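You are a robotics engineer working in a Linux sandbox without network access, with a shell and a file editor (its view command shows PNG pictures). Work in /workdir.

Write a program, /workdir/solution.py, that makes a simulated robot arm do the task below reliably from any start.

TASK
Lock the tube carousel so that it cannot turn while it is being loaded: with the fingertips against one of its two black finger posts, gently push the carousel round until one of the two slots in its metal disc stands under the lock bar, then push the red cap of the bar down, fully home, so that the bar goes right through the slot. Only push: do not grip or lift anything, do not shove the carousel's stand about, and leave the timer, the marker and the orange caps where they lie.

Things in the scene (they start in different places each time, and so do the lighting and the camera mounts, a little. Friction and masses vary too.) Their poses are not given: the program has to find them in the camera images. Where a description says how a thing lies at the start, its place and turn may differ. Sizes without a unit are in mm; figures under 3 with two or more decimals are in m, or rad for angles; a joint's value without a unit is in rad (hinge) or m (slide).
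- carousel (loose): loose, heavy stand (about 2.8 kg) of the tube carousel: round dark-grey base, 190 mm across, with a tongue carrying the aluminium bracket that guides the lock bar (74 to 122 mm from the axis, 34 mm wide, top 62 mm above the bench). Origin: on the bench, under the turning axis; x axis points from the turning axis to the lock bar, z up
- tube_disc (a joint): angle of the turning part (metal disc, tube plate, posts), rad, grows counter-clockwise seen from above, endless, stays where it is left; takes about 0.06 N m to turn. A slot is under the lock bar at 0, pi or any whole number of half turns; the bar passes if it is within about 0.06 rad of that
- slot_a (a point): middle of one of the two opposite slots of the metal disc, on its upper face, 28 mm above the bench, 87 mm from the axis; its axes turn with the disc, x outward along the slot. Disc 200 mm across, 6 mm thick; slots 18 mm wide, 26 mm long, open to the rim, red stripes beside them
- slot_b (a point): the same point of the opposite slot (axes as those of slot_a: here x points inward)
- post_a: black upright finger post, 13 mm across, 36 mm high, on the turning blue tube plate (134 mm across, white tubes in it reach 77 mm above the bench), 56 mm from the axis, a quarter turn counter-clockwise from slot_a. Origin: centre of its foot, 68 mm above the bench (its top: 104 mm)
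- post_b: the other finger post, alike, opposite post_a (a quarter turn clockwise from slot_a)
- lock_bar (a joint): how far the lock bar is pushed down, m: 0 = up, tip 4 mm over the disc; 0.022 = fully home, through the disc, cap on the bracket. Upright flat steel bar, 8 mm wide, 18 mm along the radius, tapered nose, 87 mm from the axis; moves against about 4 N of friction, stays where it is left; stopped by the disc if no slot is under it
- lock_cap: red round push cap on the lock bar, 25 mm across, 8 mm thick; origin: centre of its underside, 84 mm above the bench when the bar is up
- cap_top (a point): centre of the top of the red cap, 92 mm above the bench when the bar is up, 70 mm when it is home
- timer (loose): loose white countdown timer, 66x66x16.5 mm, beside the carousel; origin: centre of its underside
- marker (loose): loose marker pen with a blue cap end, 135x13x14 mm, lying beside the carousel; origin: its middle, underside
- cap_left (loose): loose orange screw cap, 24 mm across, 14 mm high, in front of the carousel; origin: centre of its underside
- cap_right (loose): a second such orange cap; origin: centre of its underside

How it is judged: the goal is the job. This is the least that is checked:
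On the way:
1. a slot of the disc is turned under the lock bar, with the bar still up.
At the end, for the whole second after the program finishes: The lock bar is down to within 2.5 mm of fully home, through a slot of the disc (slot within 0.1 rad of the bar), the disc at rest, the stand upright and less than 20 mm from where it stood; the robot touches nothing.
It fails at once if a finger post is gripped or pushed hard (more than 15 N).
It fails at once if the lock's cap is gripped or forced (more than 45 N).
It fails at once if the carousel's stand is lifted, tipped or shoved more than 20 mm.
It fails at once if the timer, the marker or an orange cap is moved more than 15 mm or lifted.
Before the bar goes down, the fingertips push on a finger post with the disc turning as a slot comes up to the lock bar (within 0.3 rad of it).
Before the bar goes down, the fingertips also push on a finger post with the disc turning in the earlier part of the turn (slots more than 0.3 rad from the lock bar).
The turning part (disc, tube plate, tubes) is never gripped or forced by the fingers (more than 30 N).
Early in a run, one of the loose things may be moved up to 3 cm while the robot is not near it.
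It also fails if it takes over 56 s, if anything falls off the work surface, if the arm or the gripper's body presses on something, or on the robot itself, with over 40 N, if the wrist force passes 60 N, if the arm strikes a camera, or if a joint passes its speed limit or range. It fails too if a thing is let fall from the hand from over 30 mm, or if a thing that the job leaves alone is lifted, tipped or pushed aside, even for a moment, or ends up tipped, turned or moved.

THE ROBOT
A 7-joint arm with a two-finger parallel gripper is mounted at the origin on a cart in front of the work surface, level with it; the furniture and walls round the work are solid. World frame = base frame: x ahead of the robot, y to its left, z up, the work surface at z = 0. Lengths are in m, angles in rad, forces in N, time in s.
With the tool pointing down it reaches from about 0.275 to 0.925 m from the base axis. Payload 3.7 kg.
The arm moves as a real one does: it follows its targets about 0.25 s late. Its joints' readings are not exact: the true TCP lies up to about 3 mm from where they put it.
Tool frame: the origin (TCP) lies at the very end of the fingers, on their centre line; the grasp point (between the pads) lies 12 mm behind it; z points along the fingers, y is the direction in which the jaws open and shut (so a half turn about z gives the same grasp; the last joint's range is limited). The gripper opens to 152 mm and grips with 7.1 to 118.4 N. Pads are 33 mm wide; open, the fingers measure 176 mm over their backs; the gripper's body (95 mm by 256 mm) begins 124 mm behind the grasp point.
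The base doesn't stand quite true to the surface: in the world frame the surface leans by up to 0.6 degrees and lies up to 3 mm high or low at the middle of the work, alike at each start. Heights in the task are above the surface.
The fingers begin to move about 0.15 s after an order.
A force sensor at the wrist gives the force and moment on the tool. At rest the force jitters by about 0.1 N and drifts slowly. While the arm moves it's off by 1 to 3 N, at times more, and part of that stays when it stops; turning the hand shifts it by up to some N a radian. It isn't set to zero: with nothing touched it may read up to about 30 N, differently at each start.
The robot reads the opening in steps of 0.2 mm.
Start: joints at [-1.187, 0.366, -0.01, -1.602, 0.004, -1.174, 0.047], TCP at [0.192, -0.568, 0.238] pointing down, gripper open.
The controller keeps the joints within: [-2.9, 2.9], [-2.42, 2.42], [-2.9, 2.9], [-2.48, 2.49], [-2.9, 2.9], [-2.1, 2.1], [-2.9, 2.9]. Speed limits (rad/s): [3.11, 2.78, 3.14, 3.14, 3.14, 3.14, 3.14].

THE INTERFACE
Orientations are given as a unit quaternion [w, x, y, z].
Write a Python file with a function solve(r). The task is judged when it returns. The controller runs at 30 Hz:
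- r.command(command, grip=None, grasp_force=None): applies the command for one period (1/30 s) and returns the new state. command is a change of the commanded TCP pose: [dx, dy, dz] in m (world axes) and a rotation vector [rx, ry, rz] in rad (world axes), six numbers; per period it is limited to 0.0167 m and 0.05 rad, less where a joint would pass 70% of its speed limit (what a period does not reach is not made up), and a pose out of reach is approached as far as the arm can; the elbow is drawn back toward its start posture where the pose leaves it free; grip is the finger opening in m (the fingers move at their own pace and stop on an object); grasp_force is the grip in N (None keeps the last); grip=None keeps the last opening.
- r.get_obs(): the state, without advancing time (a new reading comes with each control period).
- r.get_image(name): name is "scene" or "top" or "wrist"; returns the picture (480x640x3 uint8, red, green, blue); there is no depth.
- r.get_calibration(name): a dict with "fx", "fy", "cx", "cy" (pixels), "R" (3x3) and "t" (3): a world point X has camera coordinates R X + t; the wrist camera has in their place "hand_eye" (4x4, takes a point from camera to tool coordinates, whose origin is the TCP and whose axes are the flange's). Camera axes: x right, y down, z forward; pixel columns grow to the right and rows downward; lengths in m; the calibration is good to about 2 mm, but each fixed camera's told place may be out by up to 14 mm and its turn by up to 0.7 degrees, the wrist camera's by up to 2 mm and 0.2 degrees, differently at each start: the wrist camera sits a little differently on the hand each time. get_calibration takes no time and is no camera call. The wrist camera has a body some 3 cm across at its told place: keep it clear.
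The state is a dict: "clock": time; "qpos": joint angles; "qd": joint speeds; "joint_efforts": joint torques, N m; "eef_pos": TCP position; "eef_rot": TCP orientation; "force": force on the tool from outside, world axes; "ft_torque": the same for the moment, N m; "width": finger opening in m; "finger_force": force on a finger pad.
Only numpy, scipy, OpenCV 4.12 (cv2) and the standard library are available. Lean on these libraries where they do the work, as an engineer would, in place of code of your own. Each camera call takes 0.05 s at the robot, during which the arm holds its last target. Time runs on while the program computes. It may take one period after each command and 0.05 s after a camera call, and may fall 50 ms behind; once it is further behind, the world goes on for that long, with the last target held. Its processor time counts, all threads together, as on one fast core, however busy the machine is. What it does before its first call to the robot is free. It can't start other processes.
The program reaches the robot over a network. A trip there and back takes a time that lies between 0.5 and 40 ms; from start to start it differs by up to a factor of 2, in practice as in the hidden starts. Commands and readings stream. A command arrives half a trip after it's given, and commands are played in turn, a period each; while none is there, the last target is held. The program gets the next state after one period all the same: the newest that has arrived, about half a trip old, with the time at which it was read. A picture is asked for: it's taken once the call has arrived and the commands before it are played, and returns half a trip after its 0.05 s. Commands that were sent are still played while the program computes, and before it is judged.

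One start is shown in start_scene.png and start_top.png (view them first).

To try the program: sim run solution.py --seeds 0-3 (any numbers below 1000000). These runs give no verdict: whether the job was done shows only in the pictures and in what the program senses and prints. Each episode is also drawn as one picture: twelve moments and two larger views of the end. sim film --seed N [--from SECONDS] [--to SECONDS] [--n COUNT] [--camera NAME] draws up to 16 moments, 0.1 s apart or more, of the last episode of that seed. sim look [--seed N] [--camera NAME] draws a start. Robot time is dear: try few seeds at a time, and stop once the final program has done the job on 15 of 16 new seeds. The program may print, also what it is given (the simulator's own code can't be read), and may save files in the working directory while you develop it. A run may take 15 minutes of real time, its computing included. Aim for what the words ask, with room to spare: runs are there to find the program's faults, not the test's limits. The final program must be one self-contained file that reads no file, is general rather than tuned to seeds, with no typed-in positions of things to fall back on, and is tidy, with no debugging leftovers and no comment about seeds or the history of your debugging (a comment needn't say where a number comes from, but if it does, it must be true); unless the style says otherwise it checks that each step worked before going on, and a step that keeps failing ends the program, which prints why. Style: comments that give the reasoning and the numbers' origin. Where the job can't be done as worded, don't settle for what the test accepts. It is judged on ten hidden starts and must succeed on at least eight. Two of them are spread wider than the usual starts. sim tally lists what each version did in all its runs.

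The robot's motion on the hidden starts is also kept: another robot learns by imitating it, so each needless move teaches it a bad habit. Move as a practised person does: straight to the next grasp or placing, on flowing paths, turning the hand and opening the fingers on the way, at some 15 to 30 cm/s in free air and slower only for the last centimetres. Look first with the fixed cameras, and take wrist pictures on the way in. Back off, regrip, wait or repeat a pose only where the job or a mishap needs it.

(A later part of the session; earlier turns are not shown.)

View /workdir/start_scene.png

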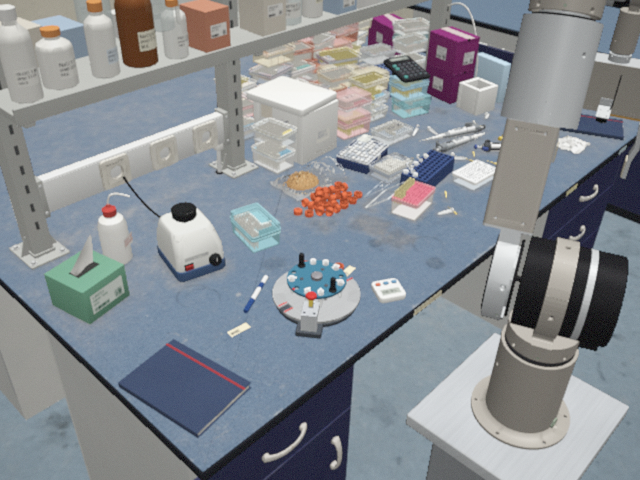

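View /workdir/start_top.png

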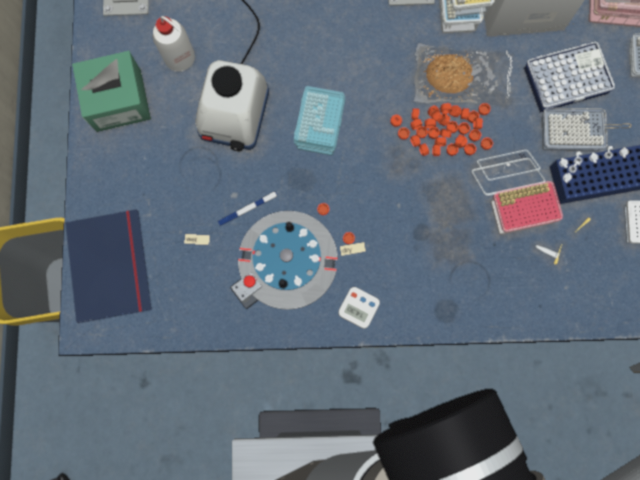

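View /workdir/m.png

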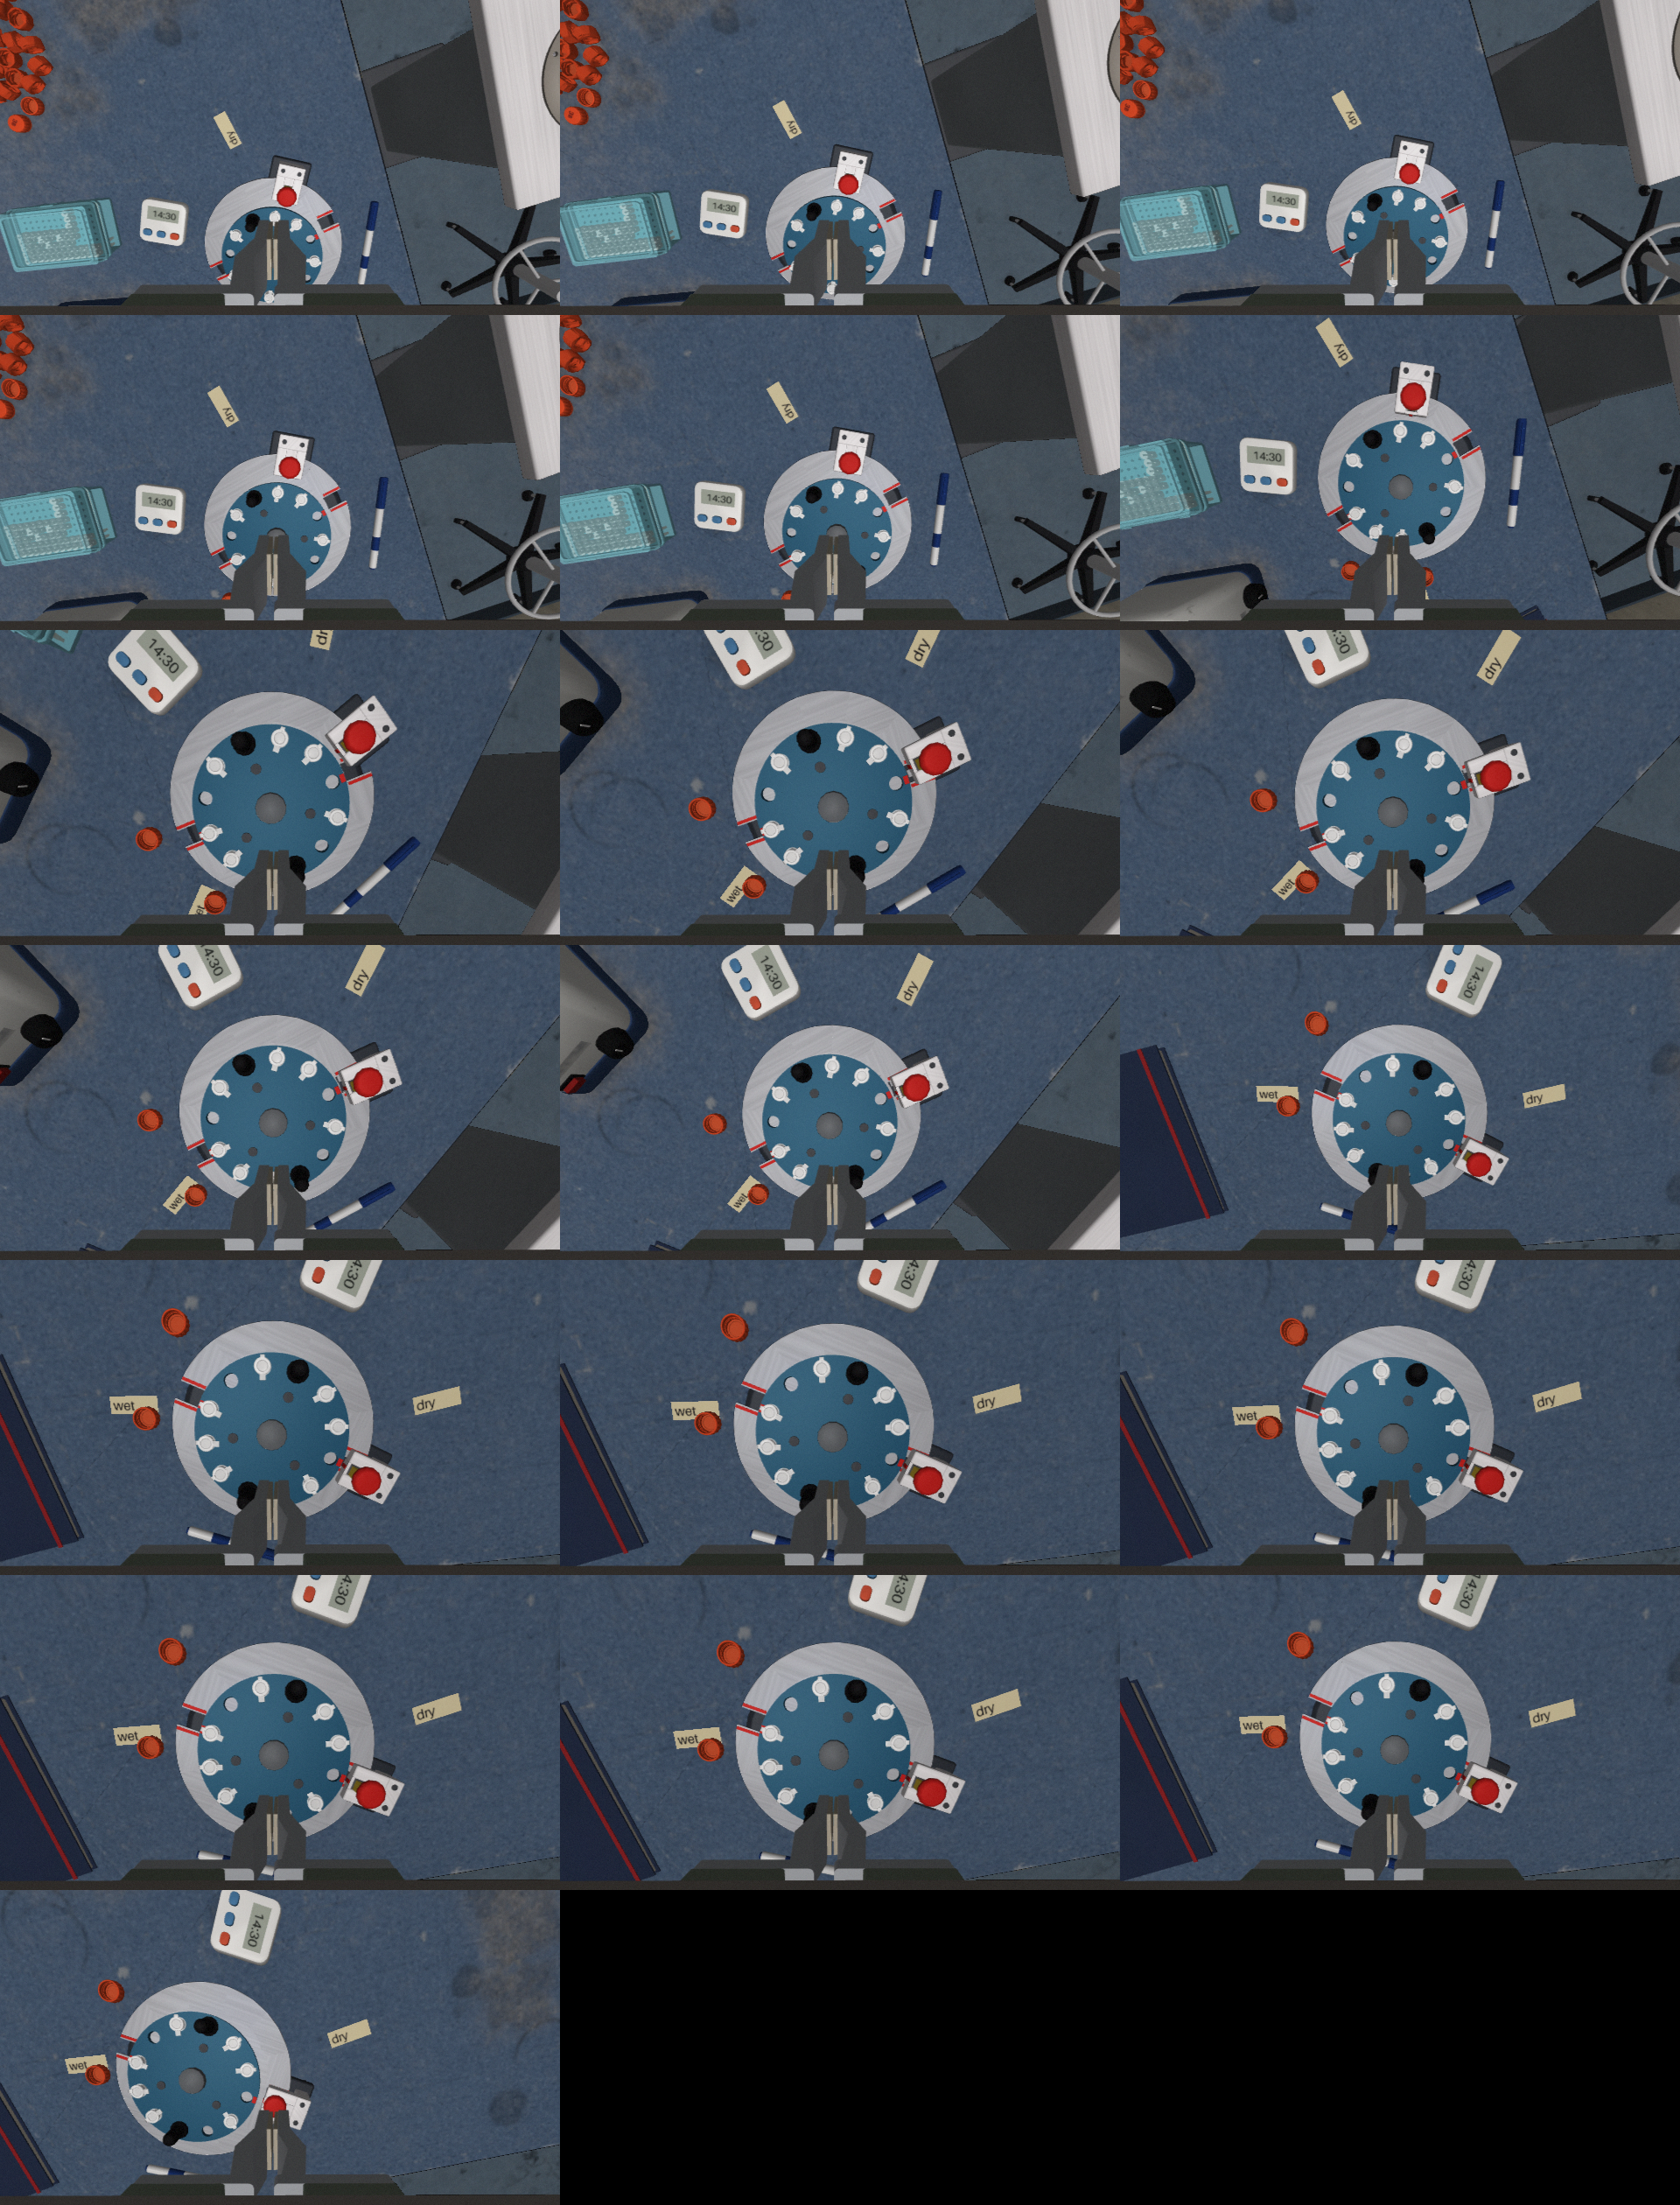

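```bash
cd /workdir; python3 -c "
import pickle,numpy as np
np.set_printoptions(precision=3,suppress=True,linewidth=220)
L=pickle.load(open('d/run_147339.pkl','rb'))
S=L['steps']
for i in range(2,len(S)-2):
    p,o=S[i]
    if 4.7<o['clock']<7.7 and i%2==0:
        a,b=S[i-1][1],S[i+1][1]; dt=b['clock']-a['clock']
        print('%.2f'%o['clock'],o['qpos'],((b['qpos']-a['qpos'])/dt),((b['eef_pos']-a['eef_pos'])/dt*1e3).round(0),o['joint_efforts'].round(1))
print()
for p,o in S:
    if 14.7<o['clock']<15.3: print('%.3f'%o['clock'],'%.4f %.4f'%(p[2],o['eef_pos'][2]),o['force'],o['finger_force'])
"
```

```text
4.72 [ 0.191  0.396  0.137 -1.924 -0.078 -0.827  2.342] [ 0.054  0.079 -0.061 -0.051  0.037  0.124 -0.118] [-11.   8. -59.] [ 16.6 -14.8 -10.6   4.    3.1   2.5  -0.8]
4.78 [ 0.194  0.4    0.134 -1.928 -0.076 -0.819  2.333] [ 0.043  0.059 -0.04  -0.051  0.022  0.102 -0.17 ] [-14.   8. -48.] [ 16.4 -18.2 -10.7   4.3   3.2   2.5  -0.8]
4.85 [ 0.196  0.404  0.132 -1.931 -0.075 -0.813  2.32 ] [ 0.033  0.036 -0.026 -0.045  0.015  0.078 -0.21 ] [-13.   7. -34.] [ 16.6 -18.9 -10.9   4.4   3.1   2.5  -0.8]
4.92 [ 0.198  0.405  0.13  -1.934 -0.074 -0.809  2.305] [ 0.027  0.015 -0.018 -0.037  0.012  0.057 -0.227] [-11.   8. -20.] [ 16.9 -17.3 -11.2   4.4   3.2   2.5  -0.9]
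4.98 [ 0.2    0.406  0.129 -1.936 -0.073 -0.806  2.29 ] [ 0.026  0.003 -0.019 -0.028  0.014  0.039 -0.217] [ -9.   6. -11.] [ 17.4 -14.5 -11.8   4.5   3.2   2.5  -0.8]
5.05 [ 0.202  0.406  0.128 -1.937 -0.072 -0.804  2.275] [ 0.026 -0.    -0.02  -0.023  0.012  0.027 -0.231] [-9.  5. -7.] [ 16.8 -15.8 -11.2   3.9   3.2   2.4  -0.8]
5.12 [ 0.203  0.406  0.127 -1.939 -0.072 -0.802  2.258] [ 0.017 -0.    -0.007 -0.03   0.004  0.024 -0.291] [-14.   3.  -9.] [ 15.8 -23.9 -10.    3.3   3.2   2.4  -0.9]
5.18 [ 0.204  0.406  0.127 -1.942 -0.072 -0.8    2.236] [ 0.003  0.     0.    -0.046  0.     0.025 -0.388] [-22.  -4. -15.] [ 14.6 -38.   -5.4   2.8   2.7   2.4  -0.9]
5.25 [ 0.204  0.406  0.127 -1.945 -0.072 -0.799  2.206] [-0.    -0.     0.    -0.067 -0.001  0.029 -0.509] [-35. -10. -21.] [  6.3 -58.8   5.6   2.3   1.3   2.4  -1. ]
5.32 [ 0.204  0.406  0.127 -1.95  -0.072 -0.796  2.169] [-0.    -0.001  0.033 -0.081 -0.001  0.045 -0.611] [-39.   9. -25.] [ -6.1 -84.1  13.8   2.3  -0.8   2.1  -1. ]
5.38 [ 0.204  0.405  0.131 -1.956 -0.072 -0.793  2.125] [-0.005 -0.026  0.086 -0.099  0.001  0.032 -0.689] [-55.  32. -19.] [-20.1 -94.6  13.2   1.1  -3.2   2.   -0.9]
5.45 [ 0.203  0.402  0.138 -1.963 -0.072 -0.791  2.077] [-0.031 -0.052  0.11  -0.113 -0.024  0.033 -0.74 ] [-52.  24.  -9.] [-19.8 -91.7  11.    2.2  -4.9   2.3  -1. ]
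5.52 [ 0.2    0.398  0.146 -1.971 -0.075 -0.789  2.027] [-0.05  -0.067  0.112 -0.115 -0.052  0.042 -0.774] [-41.   9.  -0.] [-19.  -87.6  10.3   2.2  -4.4   2.1  -0.9]
5.58 [ 0.196  0.394  0.153 -1.979 -0.078 -0.786  1.974] [-0.062 -0.071  0.109 -0.116 -0.047  0.043 -0.797] [-39.   2.   1.] [-18.2 -85.2  10.7   2.   -4.4   2.   -1. ]
5.65 [ 0.192  0.389  0.16  -1.987 -0.081 -0.783  1.92 ] [-0.068 -0.072  0.107 -0.118 -0.044  0.042 -0.817] [-40.  -1.   1.] [-17.8 -84.2  10.7   2.   -4.3   2.   -0.9]
5.72 [ 0.187  0.384  0.167 -1.994 -0.084 -0.78   1.866] [-0.071 -0.072  0.105 -0.118 -0.041  0.042 -0.828] [-40.  -4.   1.] [-17.7 -83.7  10.8   1.9  -4.3   2.   -0.9]
5.78 [ 0.182  0.379  0.174 -2.002 -0.087 -0.777  1.81 ] [-0.073 -0.071  0.101 -0.118 -0.038  0.043 -0.838] [-40.  -6.   0.] [-17.7 -83.2  10.7   1.8  -4.3   1.9  -1. ]
5.85 [ 0.178  0.375  0.181 -2.01  -0.089 -0.775  1.754] [-0.073 -0.07   0.095 -0.115 -0.033  0.041 -0.831] [-39.  -8.   1.] [-17.2 -82.1  10.2   2.   -4.3   1.9  -1. ]
5.92 [ 0.173  0.37   0.187 -2.017 -0.091 -0.772  1.7  ] [-0.066 -0.065  0.081 -0.106 -0.025  0.038 -0.787] [-37.  -9.   1.] [-16.4 -80.4   9.5   2.2  -4.4   1.9  -0.9]
5.98 [ 0.169  0.366  0.192 -2.024 -0.093 -0.77   1.649] [-0.046 -0.053  0.051 -0.087 -0.013  0.032 -0.689] [-31. -10.   1.] [-15.9 -79.1   8.9   2.4  -4.4   1.9  -0.9]
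6.11 [ 0.164  0.36   0.197 -2.034 -0.094 -0.766  1.569] [-0.025 -0.039  0.023 -0.062 -0.003  0.023 -0.525] [-23. -10.   1.] [-15.8 -77.    8.7   2.9  -4.5   1.9  -0.9]
6.17 [ 0.163  0.358  0.198 -2.038 -0.094 -0.765  1.538] [-0.016 -0.029  0.012 -0.048 -0.     0.021 -0.449] [-17.  -8.   0.] [-16.4 -78.3   8.9   2.5  -4.5   1.9  -0.9]
6.24 [ 0.162  0.356  0.198 -2.04  -0.094 -0.763  1.509] [-0.009 -0.025  0.003 -0.043  0.     0.019 -0.431] [-16.  -8.  -0.] [-16.4 -79.6   8.6   2.   -4.2   1.9  -0.9]
6.31 [ 0.161  0.354  0.198 -2.043 -0.094 -0.762  1.48 ] [-0.003 -0.024  0.    -0.039 -0.     0.016 -0.416] [-15.  -7.   0.] [-16.1 -79.3   7.    2.1  -3.7   1.9  -0.9]
6.38 [ 0.161  0.353  0.198 -2.046 -0.094 -0.761  1.453] [ 0.    -0.021 -0.    -0.034  0.     0.017 -0.39 ] [-12.  -4.   0.] [-13.1 -78.6   3.    2.2  -3.1   1.8  -0.8]
6.44 [ 0.161  0.352  0.198 -2.048 -0.094 -0.76   1.429] [ 0.    -0.017  0.    -0.026  0.     0.013 -0.35 ] [-10.  -3.   1.] [ -6.6 -78.   -3.2   2.4  -2.    1.8  -0.8]
6.57 [ 0.162  0.35   0.198 -2.05  -0.094 -0.759  1.39 ] [ 0.    -0.014 -0.012 -0.018  0.     0.007 -0.288] [-6. -9.  2.] [  6.  -84.8 -13.8   2.5  -0.1   1.9  -0.8]
6.63 [ 0.162  0.348  0.196 -2.051 -0.094 -0.759  1.374] [-0.    -0.031 -0.039 -0.013  0.001  0.    -0.214] [ -0. -23.  12.] [  7.1 -84.8 -12.5   3.2   0.5   2.1  -0.8]
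6.70 [ 0.162  0.346  0.193 -2.052 -0.094 -0.759  1.36 ] [ 0.    -0.039 -0.047 -0.008 -0.001  0.    -0.204] [  5. -26.  18.] [ 11.6 -80.9 -12.2   3.1   1.4   2.3  -0.9]
6.77 [ 0.162  0.343  0.189 -2.052 -0.094 -0.759  1.347] [ 0.003 -0.035 -0.053 -0.004  0.    -0.    -0.198] [  7. -27.  17.] [ 20.  -77.4 -12.5   3.1   2.8   2.5  -0.8]
6.83 [ 0.162  0.341  0.186 -2.052 -0.093 -0.759  1.334] [ 0.026 -0.025 -0.063 -0.003  0.029  0.01  -0.184] [  3. -12.  12.] [ 19.8 -75.8 -12.    3.1   3.4   2.5  -0.8]
6.90 [ 0.165  0.34   0.181 -2.053 -0.091 -0.757  1.322] [ 0.046 -0.015 -0.068  0.     0.041  0.015 -0.163] [ 0. -1.  7.] [ 19.3 -75.7 -12.1   3.7   3.1   2.1  -0.8]
6.97 [ 0.168  0.339  0.176 -2.053 -0.088 -0.757  1.312] [ 0.059 -0.005 -0.074 -0.     0.035  0.007 -0.139] [-6. -2.  2.] [ 18.7 -76.3 -12.3   5.1   3.3   1.9  -0.8]
7.03 [ 0.173  0.339  0.171 -2.052 -0.086 -0.756  1.304] [ 0.065  0.    -0.079  0.     0.035  0.004 -0.122] [-8. -2.  0.] [ 18.7 -76.3 -11.8   7.    3.6   1.7  -0.8]
7.10 [ 0.177  0.339  0.166 -2.053 -0.083 -0.756  1.296] [ 0.068  0.    -0.08  -0.     0.04  -0.    -0.112] [-11.  -0.  -0.] [ 18.4 -73.5 -11.5   9.5   3.7   1.7  -0.8]
7.23 [ 0.186  0.339  0.155 -2.053 -0.078 -0.756  1.283] [ 0.067 -0.    -0.077  0.     0.039  0.    -0.091] [-10.   0.   0.] [ 17.3 -64.7 -11.3  16.2   3.6   1.5  -0.8]
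7.30 [ 0.19   0.339  0.151 -2.053 -0.076 -0.756  1.278] [ 0.055  0.    -0.063  0.     0.031  0.001 -0.053] [-8.  0.  0.] [ 17.1 -60.3 -10.9  20.1   3.6   1.4  -0.8]
7.37 [ 0.194  0.339  0.147 -2.052 -0.074 -0.756  1.276] [ 0.059  0.    -0.067  0.001  0.035 -0.    -0.008] [-9.  1.  0.] [ 19.6 -55.6 -12.5  26.7   3.7   0.9  -0.8]
7.43 [ 0.198  0.339  0.142 -2.052 -0.071 -0.756  1.276] [ 0.079  0.    -0.09   0.032  0.056 -0.003  0.049] [ 8. 10. 10.] [ 21.  -52.2 -13.6  31.9   3.3  -0.7   0.9]
7.50 [ 0.204  0.339  0.135 -2.048 -0.067 -0.756  1.285] [ 0.101 -0.    -0.113  0.079  0.059 -0.028  0.171] [29. 15. 25.] [ 19.9 -52.5 -13.6  31.2   3.3  -2.9   0.8]
7.57 [ 0.212  0.339  0.127 -2.042 -0.063 -0.762  1.297] [ 0.108 -0.    -0.122  0.1    0.064 -0.114  0.191] [ 9.  7. 31.] [ 18.4 -65.9 -13.   30.2   3.4  -2.8   0.9]
7.63 [ 0.219  0.339  0.119 -2.035 -0.058 -0.771  1.31 ] [ 0.101 -0.014 -0.115  0.113  0.068 -0.17   0.168] [-1.  4. 42.] [ 17.1 -94.6 -12.2  30.7   3.3  -2.8   0.8]

14.717 0.0704 0.0732 [  3.098  12.851 -13.542] 1.8266071844118414
14.750 0.0702 0.0729 [  2.989  12.911 -13.452] 1.8302622386090661
14.783 0.0699 0.0726 [  3.133  13.342 -13.234] 1.8385093756887727
14.817 0.0696 0.0724 [ 2.526 13.958 -7.875] 4.7588431451004
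14.850 0.0694 0.0722 [ 1.811 14.505  0.44 ] 8.891041597235017
14.883 0.0691 0.0721 [ 1.213 14.985  5.976] 11.671212680957979
14.917 0.0698 0.0721 [ 0.859 15.362 10.002] 13.649065283170785
14.950 0.0711 0.0720 [ 0.069 15.961 13.622] 15.411176914349198
14.983 0.0731 0.0720 [-0.488 16.504 17.16 ] 17.218067749246302
15.017 0.0758 0.0720 [-0.651 16.712 19.265] 18.308050360814647
15.050 0.0791 0.0720 [-0.357 17.093 19.177] 18.00947818807913
15.083 0.0831 0.0720 [-0.375 18.016 18.662] 17.839912804268465
15.117 0.0878 0.0720 [-0.032 18.505 18.067] 17.573122153305114
15.150 0.0931 0.0720 [-0.322 19.623 17.372] 17.205392765599754
15.183 0.0991 0.0720 [ 3.412 20.992 13.664] 15.449033407639945
15.217 0.1057 0.0723 [10.005 20.805 -5.282] 6.353785083992989
15.250 0.1115 0.0729 [  3.824   8.227 -19.024] 0.0
15.283 0.1167 0.0745 [  1.422  10.722 -19.272] 0.0
```

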